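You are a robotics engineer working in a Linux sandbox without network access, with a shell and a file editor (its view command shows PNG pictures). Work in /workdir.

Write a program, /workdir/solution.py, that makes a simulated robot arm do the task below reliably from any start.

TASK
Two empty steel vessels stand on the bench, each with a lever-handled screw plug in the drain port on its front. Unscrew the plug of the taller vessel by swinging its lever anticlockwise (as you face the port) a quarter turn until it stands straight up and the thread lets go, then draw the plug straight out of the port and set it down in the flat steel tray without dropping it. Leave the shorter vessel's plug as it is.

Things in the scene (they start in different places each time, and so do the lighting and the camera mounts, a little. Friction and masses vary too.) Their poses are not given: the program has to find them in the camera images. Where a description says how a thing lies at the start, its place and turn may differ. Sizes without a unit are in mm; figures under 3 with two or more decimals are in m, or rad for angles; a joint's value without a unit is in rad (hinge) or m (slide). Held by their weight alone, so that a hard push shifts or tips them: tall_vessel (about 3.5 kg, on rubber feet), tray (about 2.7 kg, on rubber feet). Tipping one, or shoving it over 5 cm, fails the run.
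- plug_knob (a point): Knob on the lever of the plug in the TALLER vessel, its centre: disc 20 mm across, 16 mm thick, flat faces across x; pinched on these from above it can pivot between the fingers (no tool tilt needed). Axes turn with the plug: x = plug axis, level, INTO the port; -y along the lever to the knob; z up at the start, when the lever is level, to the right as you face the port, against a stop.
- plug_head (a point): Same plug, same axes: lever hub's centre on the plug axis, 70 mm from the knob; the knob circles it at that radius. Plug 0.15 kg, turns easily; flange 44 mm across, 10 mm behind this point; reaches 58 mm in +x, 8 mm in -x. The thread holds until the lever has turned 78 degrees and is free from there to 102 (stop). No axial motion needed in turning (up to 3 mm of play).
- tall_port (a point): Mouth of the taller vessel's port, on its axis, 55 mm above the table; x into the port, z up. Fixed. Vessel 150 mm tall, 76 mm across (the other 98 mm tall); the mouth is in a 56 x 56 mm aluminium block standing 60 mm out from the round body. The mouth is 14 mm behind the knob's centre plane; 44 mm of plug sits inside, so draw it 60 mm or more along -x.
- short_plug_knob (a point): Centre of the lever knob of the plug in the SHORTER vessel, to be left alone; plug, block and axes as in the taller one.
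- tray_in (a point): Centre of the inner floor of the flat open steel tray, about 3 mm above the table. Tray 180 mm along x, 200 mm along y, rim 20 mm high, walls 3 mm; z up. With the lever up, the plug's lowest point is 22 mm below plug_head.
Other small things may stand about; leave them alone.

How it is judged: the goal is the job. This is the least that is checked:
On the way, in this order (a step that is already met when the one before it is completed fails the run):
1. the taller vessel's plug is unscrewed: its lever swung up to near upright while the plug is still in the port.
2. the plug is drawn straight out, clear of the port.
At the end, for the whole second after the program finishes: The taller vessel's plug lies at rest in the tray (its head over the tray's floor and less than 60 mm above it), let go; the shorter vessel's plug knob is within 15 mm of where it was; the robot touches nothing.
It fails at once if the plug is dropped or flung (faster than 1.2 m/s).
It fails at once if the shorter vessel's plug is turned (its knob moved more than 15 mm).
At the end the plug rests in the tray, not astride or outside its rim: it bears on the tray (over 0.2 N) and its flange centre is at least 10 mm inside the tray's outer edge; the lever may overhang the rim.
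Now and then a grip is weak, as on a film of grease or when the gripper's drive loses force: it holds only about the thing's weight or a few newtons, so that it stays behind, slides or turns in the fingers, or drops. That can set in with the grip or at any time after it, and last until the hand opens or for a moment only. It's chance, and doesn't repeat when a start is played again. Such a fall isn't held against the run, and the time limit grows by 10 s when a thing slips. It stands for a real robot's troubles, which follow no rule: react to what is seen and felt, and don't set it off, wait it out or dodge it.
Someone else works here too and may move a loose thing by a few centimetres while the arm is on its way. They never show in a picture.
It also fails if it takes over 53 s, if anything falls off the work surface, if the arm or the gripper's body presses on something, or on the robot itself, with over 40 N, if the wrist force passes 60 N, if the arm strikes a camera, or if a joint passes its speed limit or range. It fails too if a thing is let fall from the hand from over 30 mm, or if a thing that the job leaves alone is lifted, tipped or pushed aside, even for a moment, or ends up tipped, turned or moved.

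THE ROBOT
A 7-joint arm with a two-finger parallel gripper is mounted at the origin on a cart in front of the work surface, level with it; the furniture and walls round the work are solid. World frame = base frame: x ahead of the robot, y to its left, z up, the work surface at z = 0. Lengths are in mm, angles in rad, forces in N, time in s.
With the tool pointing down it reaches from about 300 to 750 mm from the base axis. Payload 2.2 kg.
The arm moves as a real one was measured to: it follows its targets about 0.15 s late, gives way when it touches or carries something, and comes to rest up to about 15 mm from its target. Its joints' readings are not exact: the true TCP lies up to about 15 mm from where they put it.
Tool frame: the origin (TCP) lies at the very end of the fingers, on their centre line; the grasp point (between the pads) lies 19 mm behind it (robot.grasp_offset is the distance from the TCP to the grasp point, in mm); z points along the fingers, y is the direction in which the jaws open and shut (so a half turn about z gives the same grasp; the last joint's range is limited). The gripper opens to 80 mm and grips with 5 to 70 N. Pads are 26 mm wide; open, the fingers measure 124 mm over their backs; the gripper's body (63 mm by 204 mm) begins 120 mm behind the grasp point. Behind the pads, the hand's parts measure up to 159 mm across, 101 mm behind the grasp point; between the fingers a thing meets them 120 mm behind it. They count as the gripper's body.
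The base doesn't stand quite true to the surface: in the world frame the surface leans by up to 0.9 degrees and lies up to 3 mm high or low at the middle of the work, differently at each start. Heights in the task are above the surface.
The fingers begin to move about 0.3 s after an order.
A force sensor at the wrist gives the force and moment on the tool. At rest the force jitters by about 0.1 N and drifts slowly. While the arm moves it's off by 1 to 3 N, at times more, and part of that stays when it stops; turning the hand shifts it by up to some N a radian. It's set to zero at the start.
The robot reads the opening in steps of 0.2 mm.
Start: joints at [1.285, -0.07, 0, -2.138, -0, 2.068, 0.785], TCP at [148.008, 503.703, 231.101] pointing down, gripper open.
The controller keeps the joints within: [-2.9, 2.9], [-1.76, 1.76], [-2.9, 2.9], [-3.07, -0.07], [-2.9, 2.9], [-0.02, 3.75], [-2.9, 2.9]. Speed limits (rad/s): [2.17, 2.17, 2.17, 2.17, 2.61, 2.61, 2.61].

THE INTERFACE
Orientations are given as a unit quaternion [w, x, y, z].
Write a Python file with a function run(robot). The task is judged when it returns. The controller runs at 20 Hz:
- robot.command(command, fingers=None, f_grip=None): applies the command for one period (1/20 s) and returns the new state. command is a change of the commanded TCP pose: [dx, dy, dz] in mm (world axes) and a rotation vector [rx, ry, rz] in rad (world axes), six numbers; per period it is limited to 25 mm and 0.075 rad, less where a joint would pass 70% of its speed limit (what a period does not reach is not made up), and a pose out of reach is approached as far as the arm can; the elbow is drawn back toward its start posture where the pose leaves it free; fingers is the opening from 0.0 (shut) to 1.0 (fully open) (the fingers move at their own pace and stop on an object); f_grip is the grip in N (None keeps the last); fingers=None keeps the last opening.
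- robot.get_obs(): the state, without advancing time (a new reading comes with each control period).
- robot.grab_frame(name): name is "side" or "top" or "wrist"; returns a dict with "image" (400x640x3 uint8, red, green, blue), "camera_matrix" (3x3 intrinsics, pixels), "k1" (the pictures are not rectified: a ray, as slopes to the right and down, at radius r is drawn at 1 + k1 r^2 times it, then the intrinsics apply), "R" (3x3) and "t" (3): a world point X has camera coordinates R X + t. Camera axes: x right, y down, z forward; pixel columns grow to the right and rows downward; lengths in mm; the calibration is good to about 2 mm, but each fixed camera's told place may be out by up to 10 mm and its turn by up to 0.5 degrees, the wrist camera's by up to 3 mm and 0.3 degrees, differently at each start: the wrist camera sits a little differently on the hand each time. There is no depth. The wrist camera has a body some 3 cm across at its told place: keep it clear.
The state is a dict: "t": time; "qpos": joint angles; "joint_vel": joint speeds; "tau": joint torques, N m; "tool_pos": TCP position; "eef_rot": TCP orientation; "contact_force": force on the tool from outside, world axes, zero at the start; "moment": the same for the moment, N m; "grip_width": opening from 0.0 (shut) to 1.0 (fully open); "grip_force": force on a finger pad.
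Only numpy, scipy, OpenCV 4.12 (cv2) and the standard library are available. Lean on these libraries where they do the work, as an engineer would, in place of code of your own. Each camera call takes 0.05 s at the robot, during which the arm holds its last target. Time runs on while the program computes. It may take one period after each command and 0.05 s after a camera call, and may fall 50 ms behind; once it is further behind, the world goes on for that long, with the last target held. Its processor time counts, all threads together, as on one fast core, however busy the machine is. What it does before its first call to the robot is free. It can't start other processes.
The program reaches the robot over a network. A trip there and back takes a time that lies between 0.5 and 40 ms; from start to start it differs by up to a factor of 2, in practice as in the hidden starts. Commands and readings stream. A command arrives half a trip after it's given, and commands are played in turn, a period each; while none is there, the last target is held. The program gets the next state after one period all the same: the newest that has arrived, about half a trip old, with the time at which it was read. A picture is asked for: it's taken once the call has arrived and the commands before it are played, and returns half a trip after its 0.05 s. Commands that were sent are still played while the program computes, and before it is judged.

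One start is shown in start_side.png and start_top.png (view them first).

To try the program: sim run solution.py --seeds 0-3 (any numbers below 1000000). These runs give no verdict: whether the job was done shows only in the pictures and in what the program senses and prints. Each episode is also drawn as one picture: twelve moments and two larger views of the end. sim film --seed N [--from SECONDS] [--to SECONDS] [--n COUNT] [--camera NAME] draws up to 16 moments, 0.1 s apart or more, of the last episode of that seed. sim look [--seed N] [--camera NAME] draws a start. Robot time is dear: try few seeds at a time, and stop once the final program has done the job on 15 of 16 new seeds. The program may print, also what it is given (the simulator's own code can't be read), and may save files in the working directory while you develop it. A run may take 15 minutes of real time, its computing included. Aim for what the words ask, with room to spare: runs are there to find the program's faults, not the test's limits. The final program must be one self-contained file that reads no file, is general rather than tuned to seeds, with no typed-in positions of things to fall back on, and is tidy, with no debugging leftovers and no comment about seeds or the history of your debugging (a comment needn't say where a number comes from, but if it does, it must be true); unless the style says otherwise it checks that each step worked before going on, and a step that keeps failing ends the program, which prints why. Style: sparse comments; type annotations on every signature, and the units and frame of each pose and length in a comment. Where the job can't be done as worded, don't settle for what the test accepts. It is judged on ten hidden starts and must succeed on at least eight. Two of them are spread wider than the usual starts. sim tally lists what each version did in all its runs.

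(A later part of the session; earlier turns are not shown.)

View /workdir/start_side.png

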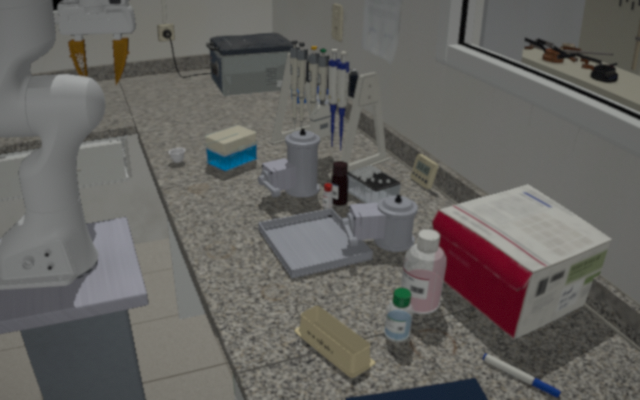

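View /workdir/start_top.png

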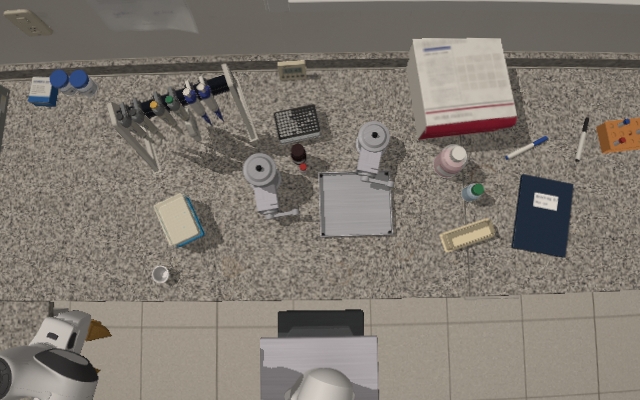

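```bash
cd /workdir; cat > solution.py <<'E'
"""Unscrew the plug of the taller vessel and lay it in the tray.

Lengths are in mm, angles in rad, forces in N, times in s. "World" is the base frame as the
arm's readings give it. A pose is a vector [x, y, z, yaw, pitch, roll] in the world frame; a
vessel's state is its pose followed by its lever's angle and how far its plug is drawn out.
The hand points down; its frame has the origin at the TCP, x along the jaws, y toward the wrist
camera and z up, and its heading is that frame's yaw.
"""
from collections.abc import Callable, Sequence
from dataclasses import dataclass, field
from functools import partial
from itertools import product
from typing import Any

import cv2
import numpy as np
from numpy.lib.stride_tricks import sliding_window_view
from scipy.optimize import least_squares
from scipy.spatial.transform import Rotation

Array = np.ndarray
Model = Callable[[Array], list[Array]]  # parameters -> corners of convex parts, mm, world

cv2.setNumThreads(1)


class Setback(Exception):
    """A step did not work; the job can be taken up again after a fresh look."""


class Failure(Exception):
    """The job cannot go on."""


# ---------------------------------------------------------------- shapes

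def box(x: Sequence[float], y: Sequence[float], z: Sequence[float]) -> Array:
    """Corners of a box with the given extents (mm, the thing's own frame)."""
    return np.array(list(product(x, y, z)), float)


def cylinder(axis: int, ends: Sequence[float], radius: float,
             centre: Sequence[float] = (0, 0), sides: int = 20) -> Array:
    """Corners of a cylinder along a coordinate axis (mm, the thing's own frame)."""
    turn = np.linspace(0, 2 * np.pi, sides, endpoint=False)
    ring = np.c_[np.cos(turn), np.sin(turn)] * radius + centre
    return np.vstack([np.insert(ring, axis, end, axis=1) for end in ends])


# Vessel frame, mm: origin on the table below the port's mouth, x into the port, z up.
TALL, SHORT = 150.0, 98.0
PORT_Z, BLOCK_TOP, BODY_X = 55.0, 83.0, 96.0
SEATED_X = -14.0  # plug head when the plug is fully in
INSIDE = 44.0     # length of plug in the port
VESSEL_PARTS = {height: [box((0, 70), (-28, 28), (27, BLOCK_TOP)),
                         box((-2, 0), (-25, 25), (30, 80)),
                         cylinder(2, (0, height - 14), 37.3, (BODY_X, 0), 32),
                         cylinder(2, (0, 6), 44.8, (BODY_X, 0), 32),
                         cylinder(2, (height - 14, height - 9), 41.3, (BODY_X, 0), 32)]
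                for height in (TALL, SHORT)}

# Plug frame, mm: origin at the head, x along the stem, -y along the lever.
LEVER, FLANGE_RADIUS = 70.0, 22.0
FLANGE, STEM_END, KNOB = np.array([[10.0, 0, 0], [58, 0, 0], [0, -LEVER, 0]])
PLUG_PARTS = [cylinder(0, (-8, 8), 11.3),
              cylinder(0, (7, 13), FLANGE_RADIUS),
              box((-5, 5), (-LEVER, 0), (-5, 5)),
              cylinder(0, (-8, 8), 10, (-LEVER, 0)),
              cylinder(0, (13, 33), 11),
              box((25, 33), (-19, 19), (-4, 4)),
              cylinder(0, (33, 57), 9)]
LYING_Z, LYING_PITCH, LYING_ROLL = 24.5, 0.26, 0.19  # head above the floor, mm; tilts, rad
PLUG_WEIGHT = np.array([0, 0, -1.5])  # N, world

# Tray frame, mm: origin on the table below the tray's centre, z up.
TRAY_HALF, TRAY_FLOOR, TRAY_RIM = np.array([90.0, 100.0]), 3.0, 20.0
TRAY_PARTS = [box((-90, 90), (-100, 100), (0, TRAY_RIM))]
TRAY_WALLS = [box(x, y, (0, TRAY_RIM)) for x, y in
              [((-90, -87), (-100, 100)), ((87, 90), (-100, 100)),
               ((-90, 90), (-100, -97)), ((-90, 90), (97, 100))]]


def axes(pose: Array) -> Array:
    """Rotation matrix (own frame to world) of a pose."""
    return Rotation.from_euler("ZYX", pose[3:6]).as_matrix()


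def to_world(pose: Array, points: Sequence[float] | Array) -> Array:
    """Points (mm) from the frame of a pose to the world."""
    return np.asarray(points) @ axes(pose).T + pose[:3]


def to_local(pose: Array, points: Array) -> Array:
    """Points (mm) from the world to the frame of a pose."""
    return (points - pose[:3]) @ axes(pose)


def level(point: Sequence[float] | Array, yaw: float) -> Array:
    """Level pose at a point (mm, world)."""
    return np.r_[point, yaw, 0, 0]


def wrap(angle: float, period: float = 2 * np.pi) -> float:
    return (angle + period / 2) % period - period / 2


def placed(parts: list[Array], pose: Array) -> list[Array]:
    """Parts (mm, own frame) put at a pose (mm, world)."""
    rotation = axes(pose).T
    return [part @ rotation + pose[:3] for part in parts]


def plug_in_port(vessel: Array) -> Array:
    """World pose of the plug, from its vessel's state."""
    head = to_world(vessel, [SEATED_X - vessel[7], 0, PORT_Z])
    return np.r_[head, vessel[3:5], vessel[5] - vessel[6]]


def knob_at(vessel: Array, lever: float) -> Array:
    """The knob's centre (mm, world) if the vessel's lever stood at this angle."""
    return to_world(plug_in_port(np.r_[vessel[:6], lever, vessel[7]]), KNOB)


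def vessel_at(centre: Array, yaw: float) -> Array:
    """State of an untouched vessel whose round body stands on centre (mm, world)."""
    return np.r_[level(centre - BODY_X * np.array([np.cos(yaw), np.sin(yaw), 0]), yaw), 0, 0]


def inside_tray(tray: Array, points: Array) -> Array:
    """How far (mm) points (mm, world) lie inside the tray's outer edge."""
    return (TRAY_HALF - np.abs(to_local(tray, points)[..., :2])).min(-1)


def seated_plug_model(vessel: Array) -> list[Array]:
    return placed(PLUG_PARTS, plug_in_port(vessel))


def vessel_model(height: float, vessel: Array) -> list[Array]:
    """Parts (mm, world) of a vessel of this height (mm) with its plug."""
    return placed(VESSEL_PARTS[height], vessel) + seated_plug_model(vessel)


plug_model = partial(placed, PLUG_PARTS)
tray_model = partial(placed, TRAY_PARTS)


# ---------------------------------------------------------------- vision

GOOD_FIT = 0.5        # least quality of a vessel's or the tray's outline
GOOD_PLUG_FIT = 0.36  # lower, as the plug may lie on steel
POSE_SPREAD = (20, 20, 10, 0.2, 0.015, 0.015)  # mm and rad, world


def gradient(image: Array) -> Array:
    return np.dstack([cv2.Scharr(image, -1, 1, 0, scale=1 / 32),
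                      cv2.Scharr(image, -1, 0, 1, scale=1 / 32)])


def sample(image: Array, pixels: Array) -> Array:
    return cv2.remap(image, pixels.astype(np.float32), None, cv2.INTER_LINEAR)


def edge_strength(tint_slope: Array, light_slope: Array) -> Array:
    """Evidence (0 to 1) for a metal outline from the slopes along its outward normal."""
    tint, light = np.maximum(tint_slope, 0), np.abs(light_slope)
    return np.maximum(tint / (tint + 0.012), 0.6 * light / (light + 0.015))


@dataclass(order=True)
class Fit:
    quality: float                        # mean edge strength along the outline
    params: Array = field(compare=False)  # a pose or a vessel's state


class View:
    """A calibrated picture. The metal is bluer than the bench, in light and in shadow alike."""

    def __init__(self, frame: dict[str, Any], shift: float = 0.0) -> None:
        """shift moves the camera to its left (mm, camera frame)."""
        self.rotation, self.offset = frame["R"], frame["t"] + [shift, 0, 0]
        self.centre = -self.rotation.T @ self.offset  # mm, world
        self.matrix, self.k1 = frame["camera_matrix"], frame["k1"]
        log = cv2.LUT(frame["image"], np.log(np.arange(256, dtype=np.float32) + 3))
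        tint = log[..., 0] - log[..., 2]
        tint -= np.median(tint[::4, ::4])
        self.orange = (tint > 0.5).astype(np.uint8)
        self.coloured = (np.abs(tint) > 0.4).astype(np.uint8)
        self.usable = 1 - cv2.dilate(self.orange, np.ones((7, 7))).astype(np.float32)
        self.tint = cv2.GaussianBlur(np.clip(tint, -0.25, 0.02), (0, 0), 0.8)
        self.light = cv2.GaussianBlur(log[..., 1], (0, 0), 0.7)
        self.metal = np.clip(cv2.dilate(self.tint, np.ones((3, 3))) / -0.02 - 1, 0, 1)
        self.slopes = np.dstack([gradient(self.tint), gradient(self.light) * self.metal[..., None]])

    def project(self, points: Array) -> Array:
        """Pixels of points (mm, world)."""
        camera = points @ self.rotation.T + self.offset
        slope = np.clip(camera[..., :2] / np.maximum(camera[..., 2:], 1), -1.5, 1.5)
        slope *= 1 + self.k1 * (slope[..., :1] ** 2 + slope[..., 1:] ** 2)
        return slope * self.matrix[0, 0] + self.matrix[:2, 2]

    def on_plane(self, pixels: Array, z: float) -> Array:
        """Points (mm, world) at height z that are seen at these pixels."""
        slope = cv2.undistortPoints(np.array(pixels, float).reshape(-1, 1, 2), self.matrix,
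                                    np.array([self.k1, 0, 0, 0]))[:, 0]
        rays = np.c_[slope, np.ones(len(slope))] @ self.rotation
        return self.centre + rays * ((z - self.centre[2]) / rays[:, 2:])

    def ignore(self, parts: list[Array]) -> None:
        """Leave these parts (mm, world) and their edges out of later fits."""
        covered = np.zeros(self.tint.shape, np.uint8)
        for part in parts:
            cv2.fillConvexPoly(covered, cv2.convexHull(np.rint(self.project(part)).astype(np.int32)), 1)
        self.usable[cv2.dilate(covered, np.ones((5, 5))) > 0] = 0

    def outline(self, parts: list[Array], spacing: float) -> tuple[Array, Array, Array]:
        """Silhouette points of parts (mm, world), spacing pixels apart: their pixels, their
        outward normals, and for each the two corners that it lies between and how far along."""
        corners = self.project(np.vstack(parts))
        covered = np.zeros(self.tint.shape, np.uint8)
        links, first = [], 0
        for part in parts:
            hull = first + cv2.convexHull(corners[first:first + len(part)].astype(np.float32),
                                          returnPoints=False)[:, 0]
            first += len(part)
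            cv2.fillConvexPoly(covered, (corners[hull] * 16).astype(np.int32), 1, shift=4)
            ring = np.append(hull, hull[0])
            length = np.append(0, np.cumsum(np.hypot(*np.diff(corners[ring], axis=0).T)))
            along = np.interp(np.arange(0, length[-1] + 1e-6, spacing), length, np.arange(len(ring)))
            side = np.minimum(along.astype(int), len(hull) - 1)
            links.append(np.column_stack([ring[side], ring[side + 1], along - side]))
        links = np.vstack(links)
        ends = corners[links[:, :2].astype(int)]
        step = ends[:, 1] - ends[:, 0]
        pixels = ends[:, 0] + step * links[:, 2:]
        normals = step[:, ::-1] * [1, -1] / (np.hypot(*step.T)[:, None] + 1e-9)
        free = sample(covered, (pixels + 2 * normals)[None])[0] == 0
        return pixels[free], normals[free], links[free]

    def edge_profiles(self, pixels: Array, normals: Array, offsets: Array) -> Array:
        """Edge strength at offsets (pixels) along the normal of each outline point."""
        across = pixels[:, None] + offsets[:, None] * normals[:, None]
        tangents = (normals[:, ::-1] * [1, -1])[:, None]
        slopes = sum(sample(self.slopes, across + k * tangents) for k in (-1.5, 0, 1.5)) / 3
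        along = slopes[..., 0::2] * normals[:, :1, None] + slopes[..., 1::2] * normals[:, 1:, None]
        return edge_strength(along[..., 0], along[..., 1]) * sample(self.usable, across)

    def quality(self, parts: list[Array]) -> float:
        """Mean edge strength along the visible outline, marked down if little is visible."""
        pixels, normals, _ = self.outline(parts, 3.0)
        strength = self.edge_profiles(pixels, normals, np.array([-0.5, 0.5])).max(1)
        seen = sample(self.usable, pixels[None]).sum()
        return float(strength.sum() / max(seen, 0.4 * len(pixels)))

    def refine(self, model: Model, start: Array, spread: Sequence[float]) -> Fit:
        """Pull the model's outline onto nearby edges. spread is each parameter's uncertainty
        (mm or rad); zero fixes it."""
        basis = np.diag(spread)[np.flatnonzero(spread)]
        change = np.zeros(len(basis))
        for reach in (8, 5, 3, 2):  # pixels
            params = start + change @ basis
            parts = model(params)
            pixels, normals, links = self.outline(parts, 3.0)
            offsets = np.arange(-reach, reach + 0.1, 0.25)
            profiles = self.edge_profiles(pixels, normals, offsets)
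            peak = (profiles * (1 - 0.2 * (offsets / reach) ** 2)).argmax(1)
            weights = profiles[np.arange(len(peak)), peak] ** 2 * sample(self.usable, pixels[None])[0]
            base = self.project(np.vstack(parts))
            moves = np.array([self.project(np.vstack(model(params + 0.01 * row))) - base
                              for row in basis]) / 0.01
            a, b, share = links[:, 0].astype(int), links[:, 1].astype(int), links[:, 2:]
            slopes = ((moves[:, a] * (1 - share) + moves[:, b] * share) * normals).sum(2).T
            system = np.vstack([slopes * weights[:, None], np.eye(len(basis))])
            wanted = np.r_[(offsets[peak] + slopes @ change) * weights, np.zeros(len(basis))]
            change = robust_solve(system, wanted, change, 0.06 * reach)
        params = start + change @ basis
        return Fit(self.quality(model(params)), params)

    def search(self, model: Model, starts: list[Array], z: float, radius: float,
               cell: float) -> list[Fit]:
        """Slide each start's outline over the plane at height z, up to radius either way in
        steps of cell (mm, world). Returns each start's best place, the best one first."""
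        outlines = []
        for start in starts:
            pixels, normals, _ = self.outline(model(start), 4.0)
            points = self.on_plane(pixels, z)[:, :2]
            outward = self.on_plane(pixels + normals, z)[:, :2] - points
            outlines.append((points, np.arctan2(outward[:, 1], outward[:, 0])))
        every = np.clip(np.vstack([points for points, _ in outlines]), -1500, 1500)
        steps = int(radius / cell)
        low, high = every.min(0) - (steps + 1) * cell, every.max(0) + (steps + 2) * cell
        x, y = np.meshgrid(*(np.arange(a, b, cell) for a, b in zip(low, high)))
        pixels = self.project(np.dstack([x, y, np.full_like(x, z)]))
        blur = 0.4 * cell * self.matrix[0, 0] / (self.centre[2] - z)
        tint, light = (gradient(sample(cv2.GaussianBlur(image, (0, 0), blur), pixels))
                       for image in (self.tint, self.light))
        light *= sample(self.metal, pixels)[..., None]
        turns = np.arange(16) * np.pi / 8
        strength = np.array([edge_strength(tint @ normal, light @ normal) for normal in
                             np.c_[np.cos(turns), np.sin(turns)].astype(np.float32)])
        strength -= 0.7 * np.maximum(np.roll(strength, 4, 0), np.roll(strength, -4, 0))
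        strength *= cv2.erode(sample(self.usable, pixels), np.ones((3, 3)))
        windows = sliding_window_view(strength, (2 * steps + 1,) * 2, axis=(1, 2))
        found = []
        for start, (points, outward) in zip(starts, outlines):
            column, row = np.rint((np.clip(points, -1500, 1500) - low) / cell).astype(int).T - steps
            score = windows[np.rint(outward * 8 / np.pi).astype(int) % 16, row, column].mean(0)
            _, best, _, where = cv2.minMaxLoc(score)
            found.append(Fit(best, np.r_[start[:2] + (np.array(where) - steps) * cell, start[2:]]))
        return sorted(found, reverse=True)

    def locate(self, model: Model, starts: list[Array], z: float, radius: float, cell: float,
               spread: Sequence[float], tries: int = 1) -> Fit:
        """Search (z, radius and cell in mm, world), then refine the best few places."""
        return max(self.refine(model, fit.params, spread)
                   for fit in self.search(model, starts, z, radius, cell)[:tries])


def robust_solve(system: Array, wanted: Array, start: Array, scale: float) -> Array:
    def residuals(x: Array) -> Array:
        return system @ x - wanted

    def jacobian(_: Array) -> Array:
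        return system.copy()

    return least_squares(residuals, start, jacobian, loss="soft_l1", f_scale=scale, max_nfev=8).x


def yawed(pose: Array, turns: Array) -> list[Array]:
    return [np.r_[pose[:3], pose[3] + turn, pose[4:]] for turn in turns]


def survey_vessels(top: View) -> tuple[Array, Array]:
    """States (world) of the tall and the short vessel, found from the black knobs on the lids."""
    ring = np.zeros((13, 13), np.uint8)
    cv2.circle(ring, (6, 6), 5, 1, 2)
    depth = (cv2.erode(top.light, ring) - top.light) * cv2.blur(top.metal, (17, 17))
    rows, columns = np.nonzero(depth == cv2.dilate(depth, np.ones((15, 15))))
    found = []
    for spot in np.argsort(-depth[rows, columns])[:8]:
        fits = []
        for height in (TALL, SHORT):
            centre = top.on_plane(np.array([columns[spot], rows[spot]]), height + 15)[0] * [1, 1, 0]
            starts = [vessel_at(centre, yaw) for yaw in np.arange(-1.3, 1.31, 0.1)]
            fits.append(top.locate(partial(vessel_model, height), starts, BLOCK_TOP, 9, 3,
                                   (10, 10, 0, 0.2, 0, 0, 0, 0)))
        if max(fits).quality > GOOD_FIT:
            found.append(fits)
        if len(found) == 2:
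            found.sort(key=tallness, reverse=True)
            return found[0][0].params, found[1][1].params
    raise Failure("the two vessels were not found")


def tallness(fits: list[Fit]) -> float:
    return fits[0].quality - fits[1].quality


def survey_tray(top: View, near: Array) -> Array:
    """Pose (world) of the tray, sought widely round a point (mm, world)."""
    starts = yawed(level(near, 0), np.arange(-np.pi / 2, np.pi / 2, 0.1))
    fit = top.locate(tray_model, starts, TRAY_RIM, 380, 5, (10, 10, 0, 0.2, 0, 0), 4)
    if fit.quality < GOOD_FIT:
        raise Failure("the tray was not found")
    return fit.params


def survey_clutter(top: View) -> Array:
    """Coloured things on the bench, as posts of a guessed height (see clearance)."""
    rows, columns = np.nonzero(cv2.erode(top.coloured, np.ones((3, 3)))[::3, ::3])
    if not len(rows):
        return np.empty((0, 4))
    points = top.on_plane(3 * np.c_[columns, rows], 50)[:, :2]
    return np.c_[points, np.tile([12, 100], (len(points), 1))]


def find_vessel(view: View, height: float, guess: Array, plugged: bool = True) -> Fit:
    """Fit a vessel of this height (mm) that may stand some cm from the guessed state (world)."""
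    model = partial(vessel_model, height) if plugged else partial(placed, VESSEL_PARTS[height])
    fits = [Fit(0, guess)]
    for radius in (70, 20):  # mm; the second pass sees the lid with the right parallax
        centre = to_world(fits[-1].params, [BODY_X, 0, 0])
        starts = [np.r_[vessel_at(np.r_[centre[:2], guess[2]], guess[3] + turn)[:6], guess[6:]]
                  for turn in np.arange(-0.4, 0.41, 0.08)]
        fits.append(view.locate(model, starts, guess[2] + BLOCK_TOP, radius, 3, POSE_SPREAD + (0, 0)))
    return max(fits)


def find_tray(view: View, guess: Array) -> Fit:
    """Fit the tray, which may stand some cm from the guessed pose (world)."""
    starts = yawed(level(guess[:3], guess[3]), np.arange(-0.3, 0.31, 0.075))
    return view.locate(tray_model, starts, guess[2] + TRAY_RIM, 80, 4, (20, 20, 5, 0.2, 0.01, 0.01), 2)


def find_seated_plug(view: View, vessel: Array) -> Fit:
    """Fit the lever's angle and the plug's draw in a vessel of known pose (world)."""
    starts = [plug_in_port(np.r_[vessel[:6], lever, out]) for out in (2, 12, 22, 32, 42)
              for lever in (np.arange(-0.6, 3.8, 0.2) if out > 15 else np.arange(0, 1.85, 0.15))]
    fits = []
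    for rough in view.search(plug_model, starts, vessel[2] + PORT_Z, 6, 2)[:4]:
        out = SEATED_X - to_local(vessel, rough.params[:3])[0]
        start = np.r_[vessel[:6], vessel[5] - rough.params[5], out]
        fits.append(view.refine(seated_plug_model, start, (1, 1, 1, 0.02, 0.03, 0, 0.2, 5)))
    best = max(fits)
    return Fit(best.quality, np.r_[vessel[:6], best.params[6:]])


def find_loose_plug(view: View, near: Array, radius: float) -> Fit:
    """Fit the plug lying within radius (mm) of a point on the table (mm, world)."""
    starts = [start for roll in (LYING_ROLL, np.pi - LYING_ROLL) for start in
              yawed(np.r_[near + [0, 0, LYING_Z], 0, LYING_PITCH, roll], np.arange(40) * np.pi / 20)]
    return view.locate(plug_model, starts, near[2] + 20, radius, 2.5, (10, 10, 4, 0.2, 0.15, 0.15), 5)


def camera_shift(view: View, tool: Array) -> float:
    """Sideways correction (mm, camera frame) that centres the fingertips on the TCP (mm, world)."""
    count, labels, stats, _ = cv2.connectedComponentsWithStats(view.orange)
    tips = []
    for label in 1 + np.argsort(-stats[1:, cv2.CC_STAT_AREA])[:2]:
        rows, columns = np.nonzero(labels == label)
        tips.append(columns[rows <= rows.min() + 1].mean())
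    depth = (view.rotation @ tool + view.offset)[2]
    shift = (np.mean(tips) - view.project(tool)[0]) * depth / view.matrix[0, 0] if count > 2 else 0.0
    return float(shift) if abs(shift) < 5 else 0.0


# ---------------------------------------------------------------- room to move

def hand_boxes(opening: float) -> Array:
    """The hand, open by so many mm, as rows [x from, x to, y from, y to, underside], mm, hand frame."""
    tip, back = opening / 2 + 12, opening / 2 + 22
    return np.array([[-tip, tip, -13, 13, 0], [-back, back, -16, 16, 30], [-80, 80, -32, 32, 120],
                     [-102, 102, -32, 32, 139], [-5, 37, 30, 86, 164]])


def clearance(tips: Array, headings: Array, boxes: Array, posts: Array) -> Array:
    """Least gap (mm) between boxes (hand frame) and upright posts [x, y, radius, top] (mm,
    world) for each TCP position (mm, world) and heading."""
    posts = posts[np.hypot(*(posts[:, :2] - tips[:, :2].mean(0)).T) < np.ptp(tips, axis=0).max() + 200]
    dx, dy = np.moveaxis(posts[:, :2] - tips[:, None, :2], 2, 0)
    cos, sin = np.cos(headings)[:, None], np.sin(headings)[:, None]
    x, y = cos * dx + sin * dy, cos * dy - sin * dx
    gaps = [np.maximum(np.hypot(x - x.clip(x0, x1), y - y.clip(y0, y1)) - posts[:, 2],
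                       tips[:, 2:] + under - posts[:, 3]).min(1, initial=100)
            for x0, x1, y0, y1, under in boxes]
    return np.min(gaps, axis=0)


def posts_at(pose: Array, posts: Sequence[Sequence[float]] | Array) -> Array:
    """Posts [x, y, radius, top] (mm) from the frame of a pose to the world."""
    posts = np.array(posts, float)
    posts[:, [0, 1, 3]] = to_world(pose, posts[:, [0, 1, 3]])
    return posts


def vessel_posts(height: float) -> list[list[float]]:
    """A vessel of this height without its plug, as posts (mm, vessel frame)."""
    return [[BODY_X, 0, 42, height - 8], [BODY_X, 0, 32, height], [BODY_X, 0, 10, height + 22],
            *([x, y, 12, BLOCK_TOP] for x in (9, 28, 47) for y in (-19, 0, 19))]


# mm, vessel frame and tray frame
PLUG_POSTS = [[SEATED_X, y, 12, PORT_Z + 22] for y in np.linspace(10, -LEVER, 6)]
RIM_POSTS = [[*point[:2], 2, TRAY_RIM] for wall in TRAY_WALLS
             for point in np.linspace(wall.min(0), wall.max(0), 21)]


@dataclass
class Load:
    """How the plug sits in the hand (mm, hand frame)."""
    box: Array        # as a row of hand_boxes
    footprint: Array  # points that must come to lie inside the tray, seen from touch-down
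    travel: Array     # the hand's move from touch-down to letting go


KNOB_DEPTH = 15.0  # mm, hand frame: the knob's centre above the fingertips
HANGING = Load(np.array([-10, 58, -28, 28, KNOB_DEPTH - LEVER - FLANGE_RADIUS]),
               box((-32, 58), (24, -106), (0,)),
               np.array([0, -LEVER - FLANGE_RADIUS, -LEVER]))


# ---------------------------------------------------------------- the arm

PERIOD = 0.05
FULL_OPENING = 80.0  # mm
EMPTY = 4.0          # mm: narrower than any part of the plug


def tool_rotation(heading: float) -> Rotation:
    return Rotation.from_euler("ZX", [heading + np.pi / 2, np.pi])


def eased(duration: float) -> Array:
    """Progress from 0 to 1 at each period of a move that starts and ends smoothly."""
    share = np.linspace(0, 1, int(max(duration, 0.3) / PERIOD) + 1)[1:]
    return share * share * (3 - 2 * share)


class Arm:
    """Moves the downward-pointing hand and watches the force and the grip on every period."""

    def __init__(self, robot: Any) -> None:
        self.robot = robot
        self.state = robot.get_obs()
        self.target = self.tip.copy()  # commanded TCP, mm, world
        self.rotation = Rotation.from_quat(self.state["eef_rot"], scalar_first=True)
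        jaws = self.rotation.apply([0, 1, 0])
        self.heading = float(np.arctan2(jaws[1], jaws[0]))
        self.opening, self.grip = FULL_OPENING, 10.0  # mm, N
        self.zero, self.force = np.zeros(3), np.zeros(3)  # N, world
        self.least_width = -1.0  # mm: a narrower grip has lost the plug
        self.force_limit = 15.0

    @property
    def tip(self) -> Array:
        """The TCP as read (mm, world)."""
        return self.state["tool_pos"]

    @property
    def width(self) -> float:
        """The opening as read (mm)."""
        return self.state["grip_width"] * FULL_OPENING

    def step(self, target: Array, heading: float | None = None) -> None:
        """Command a TCP position (mm, world) for one period."""
        self.heading = self.heading if heading is None else heading
        rotation = tool_rotation(self.heading)
        command = np.r_[target - self.target, (rotation * self.rotation.inv()).as_rotvec()]
        self.state = self.robot.command(command, fingers=self.opening / FULL_OPENING, f_grip=self.grip)
        self.target, self.rotation = np.array(target), rotation
        self.force += 0.4 * (self.state["contact_force"] - self.zero - self.force)
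        if self.width < self.least_width:
            raise Setback("the plug slipped out of the fingers")
        if np.linalg.norm(self.force) > self.force_limit:
            raise Setback("the hand met an unexpected force")

    def wait(self, duration: float) -> None:
        for _ in range(round(duration / PERIOD)):
            self.step(self.target)

    def settle(self) -> None:
        self.wait(0.2)
        still = 0
        for _ in range(12):
            before = self.tip
            self.step(self.target)
            still = still + 1 if np.linalg.norm(self.tip - before) < 0.3 else 0
            if still == 2:
                break

    def tare(self, load: Array | float = 0.0) -> None:
        """Take the present force to be this load (N, world)."""
        self.zero = self.zero + self.force - load
        self.force = np.zeros(3) + load

    def move(self, goal: Array, heading: float | None = None, speed: float = 300,
             via: Array | None = None) -> None:
        """Go to goal, on a curve drawn toward via if given (mm, world; peak speed in mm/s)."""
        start, first = self.target, self.heading
        turn = 0.0 if heading is None else heading - first
        via = (start + goal) / 2 if via is None else via
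        length = 2 * max(np.linalg.norm(via - start), np.linalg.norm(goal - via))
        for share in eased(1.5 * max(length / speed, abs(turn) / 1.0)):
            self.step(curve(start, via, goal, share), first + turn * share)

    def align(self, goal: Array) -> None:
        """Come to rest and take out what is left of the error to goal (mm, world)."""
        self.settle()
        for _ in range(2):
            error = goal - self.tip
            if np.abs(error).max() < 2:
                break
            self.move(self.target + error.clip(-20, 20))
            self.settle()

    def lower(self, z: float, speed: float) -> bool:
        """Go down (mm/s) until something bears the hand, or to height z (mm, world)."""
        rest = self.force[2]
        while self.tip[2] > z and self.target[2] > z - 12:
            self.step(self.target - [0, 0, speed * PERIOD])
            if self.force[2] - rest > 2.5:
                self.step(self.target + [0, 0, 0.15 * speed])
                return True
        self.step(self.target + [0, 0, 0.15 * speed])
        return False

    def yielding(self, directions: Array, load: Array | float = 0.0) -> Array:
        """One period's give (mm, world) along unit directions, to forces other than load (N)."""
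        force = directions @ (self.force - load)
        return (0.15 * (force - force.clip(-1, 1))).clip(-1, 1) @ directions

    def close(self, grip: float, widths: tuple[float, float]) -> None:
        """Grip (N) something whose width lies in the given range (mm)."""
        self.tare()
        self.opening, self.grip = 0.0, grip
        self.wait(0.5)
        for _ in range(20):
            before = self.width
            self.step(self.target)
            if abs(self.width - before) < 0.15:
                break
        self.wait(0.1)
        if not widths[0] < self.width < widths[1]:
            raise Setback(f"the fingers closed to {self.width:.1f} mm, not on the plug")
        self.least_width = max(EMPTY, self.width - 4.5)

    def release(self, opening: float) -> None:
        """Open the fingers (mm)."""
        self.least_width, self.opening = -1.0, opening
        for _ in range(20):
            self.step(self.target)
            if self.width > opening - 4:
                break


def curve(start: Array, via: Array, goal: Array, share: Array | float) -> Array:
    """Point on a quadratic Bezier curve (mm, world)."""
    return (1 - share) ** 2 * start + 2 * share * (1 - share) * via + share ** 2 * goal


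# ---------------------------------------------------------------- the job

# mm above the table: the TCP when it looks round, and close up; the plug's underside when carried
LOOK_Z, CLOSE_LOOK_Z, CARRY_Z = 195.0, 120.0, 48.0
KNOB_OPENING = 42.0  # mm
PIVOT_GRIP, LAYING_GRIP, FIRM_GRIP = 11.0, 8.0, 30.0  # N
UPRIGHT = np.radians(88)
DRAW = 74.0  # mm along the port's axis
# Ways to take a lying plug: point (mm, plug frame), turn of the jaws from its axis, opening (mm)
LYING_GRASPS = [([0, -42, 0], 0.0, 34.0), ([48, 0, 0], np.pi / 2, 46.0), ([0, -68, 0], 0.0, 40.0)]


class Job:
    def __init__(self, robot: Any) -> None:
        self.robot = robot
        top = View(robot.grab_frame("top"))
        wrist = View(robot.grab_frame("wrist"))
        self.arm = Arm(robot)
        self.shift = camera_shift(wrist, self.arm.tip)
        self.tall, self.short = survey_vessels(top)  # states, world
        self.tray = survey_tray(top, (self.tall[:3] + self.short[:3]) / 2)  # pose, world
        self.clutter = survey_clutter(top)
        self.loose: Array | None = None  # pose (world) of the plug where it was last seen lying
        self.in_port = True
        self.in_air = False
        self.trail: list[Array] = []  # mm, world: where the plug was carried

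    def do(self) -> None:
        self.identify()
        for _ in range(6):
            try:
                if self.in_port:
                    self.grip_knob()
                    self.unscrew()
                    self.draw_out()
                    self.carry(HANGING)
                    self.lay_down()
                else:
                    load = self.pick_up()
                    self.carry(load)
                    self.set_down()
            except Setback as setback:
                print(f"{self.arm.state['t']:.1f} s: {setback}")
            self.let_go()
            self.find_plug()
            if self.plug_in_tray():
                print(f"{self.arm.state['t']:.1f} s: the plug lies in the tray")
                return
        raise Failure("the plug is still not in the tray after six attempts")

    def look(self) -> View:
        self.arm.settle()
        return View(self.robot.grab_frame("wrist"), self.shift)

    def posts(self) -> Array:
        return np.vstack([posts_at(self.tall, vessel_posts(TALL)),
                          posts_at(self.short, vessel_posts(SHORT) + PLUG_POSTS),
                          posts_at(self.tray, RIM_POSTS), self.clutter])

    def update_tray(self, view: View) -> bool:
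        fit = find_tray(view, self.tray)
        if fit.quality > GOOD_FIT:
            self.tray = fit.params
        return fit.quality > GOOD_FIT

    def update_short(self, view: View) -> None:
        fit = view.locate(partial(vessel_model, SHORT), [self.short], self.short[2] + BLOCK_TOP,
                          36, 3, POSE_SPREAD + (0, 0))
        if fit.quality > GOOD_FIT:
            self.short = fit.params

    def identify(self) -> None:
        """Check from close by that the vessel taken for the taller one is so."""
        for _ in range(2):
            self.arm.opening = KNOB_OPENING
            self.arm.move(to_world(self.tall, [-40, -LEVER, LOOK_Z]), self.tall[3], speed=420)
            view = self.look()
            tall, short = (find_vessel(view, height, self.tall) for height in (TALL, SHORT))
            if max(tall, short).quality < GOOD_FIT:
                raise Failure("the wrist camera does not find the vessel")
            if tall > short:
                self.tall = tall.params
                self.tray[2] = self.short[2] = self.tall[2]
                return
            self.tall, self.short = self.short, short.params
        raise Failure("neither vessel looks like the taller one")

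    def grip_knob(self) -> None:
        """Come down round the knob, looking again on the way in case the vessel was moved."""
        arm = self.arm
        arm.opening = KNOB_OPENING
        for _ in range(3):
            knob = knob_at(self.tall, self.tall[6])
            arm.move(np.r_[knob[:2], max(self.tall[2] + CLOSE_LOOK_Z, knob[2] + 30)], self.tall[3])
            fit = find_vessel(self.look(), TALL, self.tall)
            if fit.quality < GOOD_FIT:
                raise Setback("the vessel is not clearly seen")
            self.tall = fit.params
            if np.linalg.norm((knob_at(self.tall, self.tall[6]) - knob)[:2]) < 10:
                break
        goal = knob_at(self.tall, self.tall[6]) - [0, 0, KNOB_DEPTH]
        goal[2] = max(goal[2], self.tall[2] + 4)
        if clearance(goal[None], self.tall[3:4], hand_boxes(KNOB_OPENING)[2:],
                     posts_at(self.tall, vessel_posts(TALL)))[0] < 2:
            raise Failure("the hand cannot reach the knob without striking the vessel")
        arm.tare()
        arm.force_limit = 7.0
        arm.move(goal, self.tall[3], speed=130)
        arm.align(goal)
        fit = self.look().refine(partial(vessel_model, TALL), self.tall, POSE_SPREAD + (0, 0))
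        if fit.quality < GOOD_FIT or np.linalg.norm((fit.params - self.tall)[:2]) > 8:
            raise Setback("the vessel is no longer where it was")
        arm.force_limit = 11.0
        arm.close(PIVOT_GRIP, (11.5, 19))

    def swing(self) -> None:
        """Carry the knob round to upright, giving way across its path."""
        arm, vessel = self.arm, self.tall
        first, frame = vessel[6], axes(vessel)
        read_offset = arm.tip - knob_at(vessel, first)
        offset = arm.target - knob_at(vessel, first)
        sense = np.sign(UPRIGHT - first)
        plan = first + (UPRIGHT - first) * eased(0.4 + 1.5 * abs(UPRIGHT - first))
        for angle in np.r_[plan, UPRIGHT + sense * np.arange(0, 0.3, 0.012)]:
            _, y, z = to_local(vessel, arm.tip - read_offset) - [0, 0, PORT_Z]
            reached = np.pi / 2 + np.arctan2(y, z)
            if sense * (UPRIGHT - reached) < 0.03:
                break
            radial = frame @ [0, -np.cos(reached), np.sin(reached)]
            offset = offset + arm.yielding(np.array([frame[:, 0], radial]))
            arm.step(knob_at(vessel, angle) + offset)
        self.tall[6] = reached

    def unscrew(self) -> None:
        for _ in range(3):
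            self.swing()
            view = self.look()
            model = partial(vessel_model, TALL)
            fit = max(view.refine(model, np.r_[self.tall[:6], self.tall[6] + turn, self.tall[7]],
                                  POSE_SPREAD + (0.2, 3)) for turn in (-0.2, 0, 0.15))
            if fit.quality < GOOD_FIT:
                raise Setback("the lever is not clearly seen")
            self.tall[6] = fit.params[6]
            if abs(self.tall[6] - np.pi / 2) < np.radians(7):
                return
        raise Setback("the lever does not come upright")

    def draw_out(self) -> None:
        arm, frame = self.arm, axes(self.tall)
        outward = -frame[:, 0] * [1, 1, 0]
        start, first, distance = arm.target, arm.tip, DRAW - self.tall[7]
        arm.grip = FIRM_GRIP
        give = np.zeros(3)
        self.trail = [first + distance * outward]
        for share in eased(0.4 + distance / 50):
            give += arm.yielding(frame.T[1:], PLUG_WEIGHT)
            arm.step(start + share * distance * outward + give)
            self.in_air = self.tall[7] + (arm.tip - first) @ outward > INSIDE - 6
            if -arm.force @ outward > 7:
                arm.move(arm.target - 8 * outward)
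                raise Setback("the plug does not come out")
        arm.settle()
        if self.tall[7] + (arm.tip - first) @ outward < 62:
            raise Setback("the plug is not clear of the port")
        self.in_port = False
        arm.force_limit = 15.0

    def choose_spot(self, load: Load) -> tuple[Array, float]:
        """TCP position (mm, world) and heading at touch-down with the most room all round."""
        square = self.arm.heading + wrap(self.tray[3] - self.arm.heading, np.pi / 2)
        shifts = box(np.arange(-40, 41, 10), np.arange(-40, 41, 10), (0,))
        middle = (load.footprint.min(0) + load.footprint.max(0)) / 2
        posts, boxes = self.posts(), hand_boxes(KNOB_OPENING)
        best = (-np.inf, self.tray[:3], square)
        for heading in square + np.array([0, -0.3, 0.3, -0.6, 0.6, -np.pi / 2, np.pi / 2]):
            if not self.can_head(heading):
                continue
            frame, headings = axes(level([0, 0, 0], heading)), np.full(len(shifts), heading)
            tips = to_world(self.tray, shifts) - frame @ middle
            tips[:, 2] = self.tray[2] + TRAY_FLOOR - load.box[4]
            room = np.min([inside_tray(self.tray, tips[:, None] + load.footprint @ frame.T).min(1),
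                           clearance(tips, headings, np.vstack([boxes, load.box]), posts),
                           clearance(tips + frame @ load.travel, headings, boxes, posts)], axis=0)
            score = (np.minimum(room, 35) - 0.03 * np.linalg.norm(shifts, axis=1)
                     - 5 * abs(heading - self.arm.heading))
            if score.max() > best[0]:
                best = (score.max(), tips[score.argmax()], heading)
        return best[1:]

    def can_head(self, heading: float) -> bool:
        """Whether the last joint has the range for this heading here."""
        return -2.6 < heading - np.arctan2(self.arm.tip[1], self.arm.tip[0]) < 1.5

    def choose_via(self, goal: Array, heading: float, load: Load) -> Array:
        """The point (mm, world) toward which the way to goal bends to keep clear of things."""
        start = self.arm.target
        bends = box(np.arange(-180, 181, 60), np.arange(-180, 181, 60), (0,))
        shares = np.linspace(0, 1, 14)
        ways = curve(start, ((start + goal) / 2 + bends)[:, None], goal, shares[:, None])
        headings = np.tile(self.arm.heading + shares * (heading - self.arm.heading), len(bends))
        gaps = clearance(ways.reshape(-1, 3), headings, np.vstack([hand_boxes(20), load.box]),
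                         self.posts()).reshape(len(bends), -1)
        cost = (np.maximum(28 - gaps, 0) ** 2).sum(1) + 0.5 * np.linalg.norm(bends, axis=1)
        return (start + goal) / 2 + bends[cost.argmin()]

    def carry(self, load: Load) -> None:
        """Bring the plug over its place in the tray, wherever the tray is by then."""
        arm = self.arm
        arm.least_width = EMPTY
        height = self.tall[2] + CARRY_Z - load.box[4] + 3
        arm.move(np.r_[arm.target[:2], height], speed=150)
        for attempt in range(4):
            spot, heading = self.choose_spot(load)
            goal = np.r_[spot[:2], height]
            if attempt and np.linalg.norm((goal - arm.tip)[:2]) < 12 and abs(heading - arm.heading) < 0.1:
                break
            via = self.choose_via(goal, heading, load)
            self.trail.append(goal)
            arm.move(goal, heading, speed=250, via=via)
            view = self.look()
            if not self.update_tray(view):
                raise Setback("the tray is not clearly seen")
            self.update_short(view)
        arm.move(arm.target + (goal - arm.tip) * [1, 1, 0], heading)

    def lay_down(self) -> None:
        """Stand the plug on its flange, then roll it over until the lever is level."""
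        arm, floor = self.arm, self.tray[2] + TRAY_FLOOR
        expected = floor - HANGING.box[4]
        arm.move(np.r_[arm.target[:2], expected + 24], speed=120)
        arm.settle()
        arm.tare(PLUG_WEIGHT)
        if not arm.lower(expected - 12, 25):
            raise Setback("the plug did not meet the tray's floor")
        self.in_air = False
        arm.grip = LAYING_GRIP
        arm.wait(0.3)
        start, drop = arm.target, min(LEVER + 4, arm.tip[2] - floor - 5)
        across = axes(level([0, 0, 0], arm.heading))[:, 1]
        lift = 0.0
        for angle in eased(2.4) * np.pi / 2:
            lift += 0.2 * max(arm.force[2] - 4, 0)
            rolled = LEVER * np.sin(angle) + FLANGE_RADIUS * angle
            arm.step(start - rolled * across + [0, 0, lift - drop * (1 - np.cos(angle))])
        arm.settle()
        if arm.tip[2] > floor + 12:
            arm.lower(floor + 8, 25)
        self.trail.append(arm.tip + LEVER * across)

    def pick_up(self) -> Load:
        """Take the plug as it lies, by the grasp that leaves the hand most room."""
        arm = self.arm
        point, turn, arm.opening = self.choose_grasp()
        for height in (LOOK_Z, CLOSE_LOOK_Z - 30):
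            goal = to_world(self.loose, point)
            heading = arm.heading + wrap(self.loose[3] + turn - arm.heading, np.pi if height < LOOK_Z else 2 * np.pi)
            arm.move(np.r_[goal[:2], self.tall[2] + height], heading)
        view = self.look()
        self.ignore_known(view)
        fit = view.locate(plug_model, yawed(self.loose, np.array([-0.15, 0, 0.15])), self.loose[2],
                          40, 2, (10, 10, 4, 0.2, 0.1, 0.1))
        if fit.quality < GOOD_PLUG_FIT:
            raise Setback("the plug is no longer where it lay")
        self.loose = fit.params
        goal = to_world(self.loose, point)
        floor = self.floor_at(goal)
        arm.tare()
        arm.force_limit = 9.0
        goal[2] = floor + 22
        arm.move(goal, heading + wrap(self.loose[3] + turn - heading, np.pi), speed=130)
        arm.align(goal)
        arm.lower(floor + 4, 30)
        arm.force_limit = 20.0
        arm.close(FIRM_GRIP, (6, 42))
        arm.least_width = EMPTY
        corners = to_local(level(arm.tip, arm.heading), np.vstack(plug_model(self.loose)))
        low, high = corners.min(0), corners.max(0)
        self.in_air, self.trail = True, [arm.tip]
        return Load(np.array([low[0], high[0], low[1], high[1], min(low[2], 0) - 3]),
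                    corners[::7] * [1, 1, 0], np.zeros(3))

    def choose_grasp(self) -> tuple[list[float], float, float]:
        """One of LYING_GRASPS, its turn changed by half a turn where that suits better."""
        best = (-np.inf, *LYING_GRASPS[0])
        for (rank, (point, turn, opening)), flip in product(enumerate(LYING_GRASPS), (0, np.pi)):
            swing = wrap(self.loose[3] + turn + flip - self.arm.heading)
            heading = self.arm.heading + swing
            tip = to_world(self.loose, point)
            tip[2] = self.floor_at(tip) + 4
            room = clearance(tip[None], np.array([heading]), hand_boxes(opening), self.posts())[0]
            score = min(room, 20) - 3 * abs(swing) - 3 * rank
            if self.can_head(heading) and room > -2 and score > best[0]:
                best = (score, point, turn + flip, opening)
        if best[0] == -np.inf:
            raise Failure("there is no room for the hand where the plug lies")
        return best[1:]

    def floor_at(self, point: Array) -> float:
        """Height (mm, world) of the table or the tray's floor below a point (mm, world)."""
        if inside_tray(self.tray, point) > -20:
            return self.tray[2] + TRAY_FLOOR
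        return (self.tray[2] + self.tall[2]) / 2

    def set_down(self) -> None:
        arm, floor = self.arm, self.tray[2] + TRAY_FLOOR
        arm.settle()
        arm.lower(floor + 2, 35)
        self.in_air = False

    def let_go(self) -> None:
        """Open the hand, having first put down whatever it still holds, and rise clear."""
        arm = self.arm
        arm.least_width, arm.force_limit = -1.0, np.inf
        if self.in_air:
            self.trail.append(arm.tip)
        arm.move(arm.target + 0.7 * (arm.tip - arm.target) * (np.linalg.norm(arm.force) > 5))
        if self.in_air and arm.width > EMPTY:
            arm.settle()
            arm.lower(self.floor_at(arm.tip) + 4, 30)
        self.in_air = False
        arm.release(max(KNOB_OPENING, arm.opening, min(arm.width + 15, FULL_OPENING)))
        arm.move(np.r_[arm.target[:2], self.tall[2] + LOOK_Z])
        arm.force_limit = 15.0

    def ignore_known(self, view: View) -> None:
        view.ignore(placed(VESSEL_PARTS[TALL], self.tall) + vessel_model(SHORT, self.short)
                    + placed(TRAY_WALLS, self.tray))

    def find_plug(self) -> None:
        """Look for the plug in the port, or where it may have come to lie."""
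        arm = self.arm
        if self.in_port:
            arm.move(to_world(self.tall, [-90, -LEVER, LOOK_Z]), self.tall[3])
            view = self.look()
            fit = find_vessel(view, TALL, self.tall, plugged=False)
            if fit.quality > GOOD_FIT:
                self.tall = fit.params
            view.ignore(placed(VESSEL_PARTS[TALL], self.tall))
            fit = find_seated_plug(view, self.tall)
            if fit.quality > GOOD_PLUG_FIT + 0.06:
                self.tall = fit.params
                return
            self.in_port = False
        for place in self.trail[::-1][:3] + [self.tray[:3], to_world(self.tall, [-90, 0, 0])]:
            near = np.r_[place[:2], self.floor_at(place)]
            goal = to_world(level(near, arm.heading), [0, -LEVER, LOOK_Z])
            if np.linalg.norm((goal - arm.target)[:2]) > 20:
                arm.move(goal)
            view = self.look()
            self.update_tray(view)
            self.update_short(view)
            self.ignore_known(view)
            fit = find_loose_plug(view, near, 130)
            if fit.quality > GOOD_PLUG_FIT:
                self.loose, self.trail = fit.params, [fit.params[:3]]
                return
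        raise Failure("the plug was not found")

    def plug_in_tray(self) -> bool:
        if self.in_port:
            return False
        flange, stem_end = inside_tray(self.tray, to_world(self.loose, np.array([FLANGE, STEM_END])))
        return bool(flange > 18 and stem_end > 3)


def run(robot: Any) -> None:
    try:
        Job(robot).do()
    except (Failure, Setback) as reason:
        print(f"Stopped: {reason}")
E
cat > dev/trace.py <<'E'


def _wrap(cls,name,show=None):
    f=getattr(cls,name)
    def g(self,*a,**k):
        _R.phase=name; _R.t0=_R.o['t'] if _R.o else 0; n=len(_R.log)
        try: r=f(self,*a,**k); return r
        finally:
            L=_R.log[n:]; arm=self.arm
            F=max([np.linalg.norm(o['contact_force']-arm.zero) for *_,o in L],default=0)
            extra=''
            if name in('identify','grip_knob','unscrew','swing') or (name=='find_plug' and self.in_port): extra=f"tall {self.tall[:3].round(1)} {np.degrees(self.tall[3:7]).round(1)} out {self.tall[7]:.1f}"
            if name=='find_plug' and not self.in_port and self.loose is not None: extra=f"loose {self.loose[:3].round(1)} {np.degrees(self.loose[3:]).round()} in {inside_tray(self.tray,to_world(self.loose,np.array([FLANGE,STEM_END,KNOB]))).round()}"
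            if name=='carry': extra=f"tray {self.tray[:3].round(1)} {np.degrees(self.tray[3]):.0f} head {np.degrees(arm.heading):.0f}"
            print(f" {name:9s} t={_R.o['t']:.1f} Fmax={F:.1f} F={arm.force.round(1)} w={arm.width:.1f} g={_R.o['grip_force']:.0f} tip={arm.tip.round(0)} {extra} {' '.join(_Q)}"); _Q.clear()
            _R.notes.append((name,len(_R.log),len(_R.frames),self.tall.copy(),self.short.copy(),self.tray.copy(),None if self.loose is None else self.loose.copy(),self.shift,list(self.trail)))
    setattr(cls,name,g)
_Q=[]
for _n in 'identify grip_knob swing unscrew draw_out carry lay_down pick_up set_down let_go find_plug'.split(): _wrap(Job,_n)
def _wq(name):
    f=globals()[name]
    def g(*a,**k):
        r=f(*a,**k); _Q.append(f"{name[5:9]}:{r.quality:.2f}"); return r
    globals()[name]=g
for _n in 'find_vessel find_tray find_seated_plug find_loose_plug'.split(): _wq(_n)
E
cat > dev/mk.sh <<'E'
#!/bin/bash
# usage: mk.sh tag [fault file]
(cat /workdir/solution.py /workdir/dev/rec.py /workdir/dev/trace.py $2; echo "_TAG='$1'") > /workdir/dev/$1.py
E
chmod +x dev/mk.sh; dev/mk.sh a; sim run dev/a.py --seeds 0-3
```

```text
seed 0: ran (25.33 s, 0.97 s of it while the program computed)
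  peaks (forces smoothed over 0.04 s; joint_speed as a share of its limit): {'wrist_N': 5.12, 'joint_speed': 0.35}
  printed:
     identify  t=3.1 Fmax=3.2 F=[ 0.1  0.1 -0.2] w=42.0 g=0 tip=[449.  55. 196.] tall [507.2 112.6  14.1] [-10.9  -2.1   0.1   0. ] out 0.0 vess:0.73 vess:0.62
     grip_knob t=7.4 Fmax=3.5 F=[-0.3  0.   0.4] w=14.6 g=11 tip=[478.  49.  51.] tall [507.1 113.7  12. ] [-10.8  -1.7   0.3   0. ] out 0.0 vess:0.72
     swing     t=10.8 Fmax=6.3 F=[-0.5 -2.5  0.2] w=14.3 g=11 tip=[490. 113. 127.] tall [507.1 113.7  12. ] [-10.8  -1.7   0.3  86.6] out 0.0 
     unscrew   t=11.1 Fmax=6.3 F=[-0.5 -2.1  0.3] w=14.3 g=11 tip=[491. 116. 127.] tall [507.1 113.7  12. ] [-10.8  -1.7   0.3  85.3] out 0.0 
     draw_out  t=13.4 Fmax=4.3 F=[-0.1 -0.1 -1.3] w=13.6 g=30 tip=[420. 127. 127.]  
     carry     t=16.8 Fmax=3.1 F=[-0.1  0.3 -1.1] w=13.6 g=30 tip=[545. -52. 137.] tray [549.4 -96.2   9.7] -10 head -10 tray:0.78
     lay_down  t=21.5 Fmax=5.1 F=[-0.3  0.1  2.1] w=14.8 g=8 tip=[ 519. -156.   23.]  
     let_go    t=23.3 Fmax=4.3 F=[-1.   0.5  1.9] w=42.0 g=0 tip=[ 531. -153.  194.]  
     find_plug t=23.8 Fmax=2.9 F=[-0.1  0.2  0.4] w=42.0 g=0 tip=[ 528. -152.  206.] loose [536.1 -97.1  37.4] [349.  16.  12.] in [89. 45. 31.] tray:0.78 loos:0.53
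    23.8 s: the plug lies in the tray
    saved a_56303
seed 1: ran (28.07 s, 1.2 s of it while the program computed)
  peaks (forces smoothed over 0.04 s; joint_speed as a share of its limit): {'wrist_N': 4.42, 'joint_speed': 0.42}
  printed:
     identify  t=3.7 Fmax=4.5 F=[ 0.4  0.5 -0.4] w=42.0 g=0 tip=[ 521. -186.  193.] tall [ 569.6 -130.9    8.8] [ 5.1 -1.1 -0.9  0. ] out 0.0 vess:0.76 vess:0.60
     grip_knob t=8.3 Fmax=3.0 F=[-0.   0.1  0.3] w=14.4 g=11 tip=[ 563. -201.   47.] tall [ 570.  -130.2    7.6] [ 5.3 -0.6 -0.6  0. ] out 0.0 vess:0.75
     swing     t=11.7 Fmax=4.9 F=[-0.7 -2.8  1.4] w=14.3 g=11 tip=[ 558. -135.  122.] tall [ 570.  -130.2    7.6] [ 5.3 -0.6 -0.6 86.9] out 0.0 
     unscrew   t=12.0 Fmax=4.9 F=[-0.1 -2.6  1.5] w=14.3 g=11 tip=[ 558. -131.  122.] tall [ 570.  -130.2    7.6] [ 5.3 -0.6 -0.6 87.1] out 0.0 
     draw_out  t=14.3 Fmax=3.1 F=[ 0.4  0.2 -1.3] w=13.6 g=30 tip=[ 477. -133.  123.]  
     carry     t=19.3 Fmax=3.6 F=[ 0.5 -0.1 -1.7] w=13.6 g=30 tip=[457. 144. 135.] tray [480.1 104.9   7.4] 7 head 7 tray:0.75 tray:0.75
     lay_down  t=24.0 Fmax=7.6 F=[ 0.  -0.2  1.3] w=14.8 g=8 tip=[477.  40.  20.]  
     let_go    t=25.8 Fmax=2.8 F=[-0.  -0.5  0.1] w=42.0 g=0 tip=[488.  45. 189.]  
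     find_plug t=26.3 Fmax=2.9 F=[ 0.2  0.2 -0.2] w=42.0 g=0 tip=[484.  44. 202.] loose [476.1 103.7  34.7] [ 6. 15. 10.] in [83. 36. 33.] tray:0.77 loos:0.50
    26.3 s: the plug lies in the tray
    saved a_52602
seed 2: stopped at 53.00 s: out of time (53.0 s, 1.76 s of it while the program computed)
  peaks (forces smoothed over 0.04 s; joint_speed as a share of its limit): {'wrist_N': 27.11, 'joint_speed': 0.65}; upsets: ['tray was moved 19 mm at 4.6 s']
  printed:
     identify  t=2.7 Fmax=5.1 F=[-0.  -0.2 -0.1] w=42.0 g=0 tip=[485. 230. 194.] tall [534.7 289.3  12.7] [-7.5 -2.4  0.4  0. ] out 0.0 vess:0.75 vess:0.63
     grip_knob t=7.0 Fmax=4.5 F=[-0.  -0.3  0.4] w=14.6 g=11 tip=[507. 224.  49.] tall [534.2 290.   10.7] [-7.3 -2.1  0.6  0. ] out 0.0 vess:0.74
     swing     t=10.2 Fmax=6.0 F=[-0.5 -2.9  0.7] w=14.4 g=11 tip=[515. 289. 124.] tall [534.2 290.   10.7] [-7.3 -2.1  0.6 86.8] out 0.0 
     unscrew   t=10.6 Fmax=6.0 F=[-0.5 -2.3  1.1] w=14.4 g=11 tip=[515. 292. 124.] tall [534.2 290.   10.7] [-7.3 -2.1  0.6 86.5] out 0.0 
     draw_out  t=12.9 Fmax=4.6 F=[ 2.  -2.3 -1.6] w=13.6 g=30 tip=[444. 295. 125.]  
     carry     t=17.6 Fmax=4.6 F=[ 0.2  0.  -1.9] w=13.6 g=30 tip=[571.  77. 135.] tray [580.   36.4   6.6] -3 head -3 tray:0.75 tray:0.75
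     lay_down  t=22.3 Fmax=3.6 F=[-0.4 -0.8  1.7] w=14.8 g=8 tip=[558. -27.  20.]  
     let_go    t=24.0 Fmax=2.9 F=[-0.9 -1.2  0.4] w=42.0 g=0 tip=[568. -23. 192.]  
     find_plug t=24.5 Fmax=2.5 F=[-0.3 -0.4  0. ] w=42.0 g=0 tip=[565. -22. 205.] loose [699.3  71.8  34. ] [27. 23. 20.] in [-37. -75. -53.] tray:0.76 loos:0.57
     pick_up   t=28.1 Fmax=36.4 F=[-6.2 -1.6 13.3] w=46.1 g=21 tip=[742.  99.  58.]  
    28.1 s: the hand met an unexpected force
     let_go    t=29.6 Fmax=34.8 F=[ 1.8 -1.1  1.9] w=61.0 g=0 tip=[754. 103. 193.]  
     find_plug t=30.8 Fmax=3.9 F=[ 0.2 -0.2 -0.1] w=61.0 g=0 tip=[646.  37. 203.] loose [777.   73.2  28.8] [154.  21. 170.] in [-99. -58. -85.] tray:0.75 loos:0.54
     pick_up   t=33.6 Fmax=21.1 F=[-4.   0.4  8.5] w=34.0 g=9 tip=[761.  38.  59.]  
    33.6 s: the hand met an unexpected force
     let_go    t=35.1 Fmax=27.4 F=[-0.7  0.4  0.5] w=48.9 g=0 tip=[771.  38. 193.]  
     find_plug t=36.1 Fmax=3.8 F=[ 0.3  0.  -0.1] w=48.9 g=0 tip=[752.  12. 201.] loose [770.   92.6  32.8] [187.  15. 164.] in [ -91.  -45. -117.] tray:0.75 loos:0.55
     pick_up   t=39.4 Fmax=20.9 F=[-3.4  0.1 10.1] w=34.0 g=9 tip=[782.  40.  58.]  
    39.4 s: the hand met an unexpected force
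     let_go    t=40.9 Fmax=17.7 F=[1.  0.3 1.9] w=48.9 g=0 tip=[784.  37. 200.]  
     find_plug t=41.6 Fmax=2.1 F=[ 0.3 -0.2 -0.1] w=48.9 g=0 tip=[785.  39. 207.] loose [787.7  17.3  31.8] [195.  12.  19.] in [-112.  -67. -105.] tray:0.74 loos:0.57
     pick_up   t=44.1 Fmax=37.4 F=[-2.4  1.6 15.1] w=34.0 g=23 tip=[778.  47.  57.]  
    44.1 s: the hand met an unexpected force
     let_go    t=45.6 Fmax=20.6 F=[-1.1 -1.   0.5] w=48.9 g=0 tip=[782.  45. 196.]  
     find_plug t=46.8 Fmax=4.8 F=[-0.4 -0.  -0. ] w=48.9 g=0 tip=[793. -45. 198.] loose [768.2  53.7  32.4] [260.  20.  12.] in [-98. -94. -32.] tray:0.75 loos:0.52
     pick_up   t=50.5 Fmax=34.2 F=[-5.9  0.6 12.7] w=34.0 g=17 tip=[705.  57.  57.]  
    50.5 s: the hand met an unexpected force
     let_go    t=52.0 Fmax=27.5 F=[0.1 0.1 2.1] w=48.9 g=0 tip=[699.  55. 188.]  
     find_plug t=52.9 Fmax=3.7 F=[-0.  -0.7 -0.1] w=48.9 g=0 tip=[778.  55. 196.] loose [783.6  43.1  28. ] [271.  22.  22.] in [-116. -120.  -50.] 
    saved a_54827
seed 3: ran (28.62 s, 0.96 s of it while the program computed)
  peaks (forces smoothed over 0.04 s; joint_speed as a share of its limit): {'wrist_N': 4.16, 'joint_speed': 0.45}; upsets: ['tray was moved 25 mm at 2.0 s']
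  printed:
     identify  t=3.7 Fmax=3.9 F=[-0.2 -0.1 -0.3] w=42.0 g=0 tip=[ 490. -250.  193.] tall [ 518.3 -169.3    6.3] [15.2 -2.  -0.6  0. ] out 0.0 vess:0.72 vess:0.59
     grip_knob t=9.3 Fmax=2.8 F=[-0.4  0.1  0.2] w=14.6 g=11 tip=[ 525. -240.   45.] tall [ 519.9 -168.1    4.9] [15.4 -2.  -0.6  0. ] out 0.0 vess:0.71
     swing     t=12.6 Fmax=4.5 F=[ 0.1 -2.5  1.6] w=14.3 g=11 tip=[ 506. -176.  119.] tall [ 519.9 -168.1    4.9] [15.4 -2.  -0.6 86.4] out 0.0 
     unscrew   t=13.0 Fmax=4.5 F=[ 0.1 -2.1  1.3] w=14.3 g=11 tip=[ 505. -173.  119.] tall [ 519.9 -168.1    4.9] [15.4 -2.  -0.6 86.6] out 0.0 
     draw_out  t=15.3 Fmax=3.3 F=[-0.  -0.1 -1.8] w=13.6 g=30 tip=[ 428. -187.  118.]  
     carry     t=20.1 Fmax=4.4 F=[ 0.1  0.4 -1.6] w=13.6 g=30 tip=[505. 154. 128.] tray [512.4 120.    5.1] -11 head -11 tray:0.71 tray:0.71
     lay_down  t=24.7 Fmax=4.7 F=[-0.2 -0.2  1.6] w=14.8 g=8 tip=[482.  49.  18.]  
     let_go    t=26.5 Fmax=3.4 F=[ 1.3 -0.1  1.3] w=42.0 g=0 tip=[493.  52. 186.]  
     find_plug t=27.0 Fmax=3.0 F=[0.3 0.  0.4] w=42.0 g=0 tip=[488.  51. 199.] loose [498.4 111.1  32.6] [350.  16.  12.] in [89. 45. 23.] tray:0.71 loos:0.52
    27.0 s: the plug lies in the tray
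    saved a_54134
seed 0 drawn, picture: /workdir/pics/film_20_0.png
seed 1 drawn, picture: /workdir/pics/film_20_1.png
seed 2 drawn, picture: /workdir/pics/film_20_2.png
seed 3 drawn, picture: /workdir/pics/film_20_3.png
4 run
```

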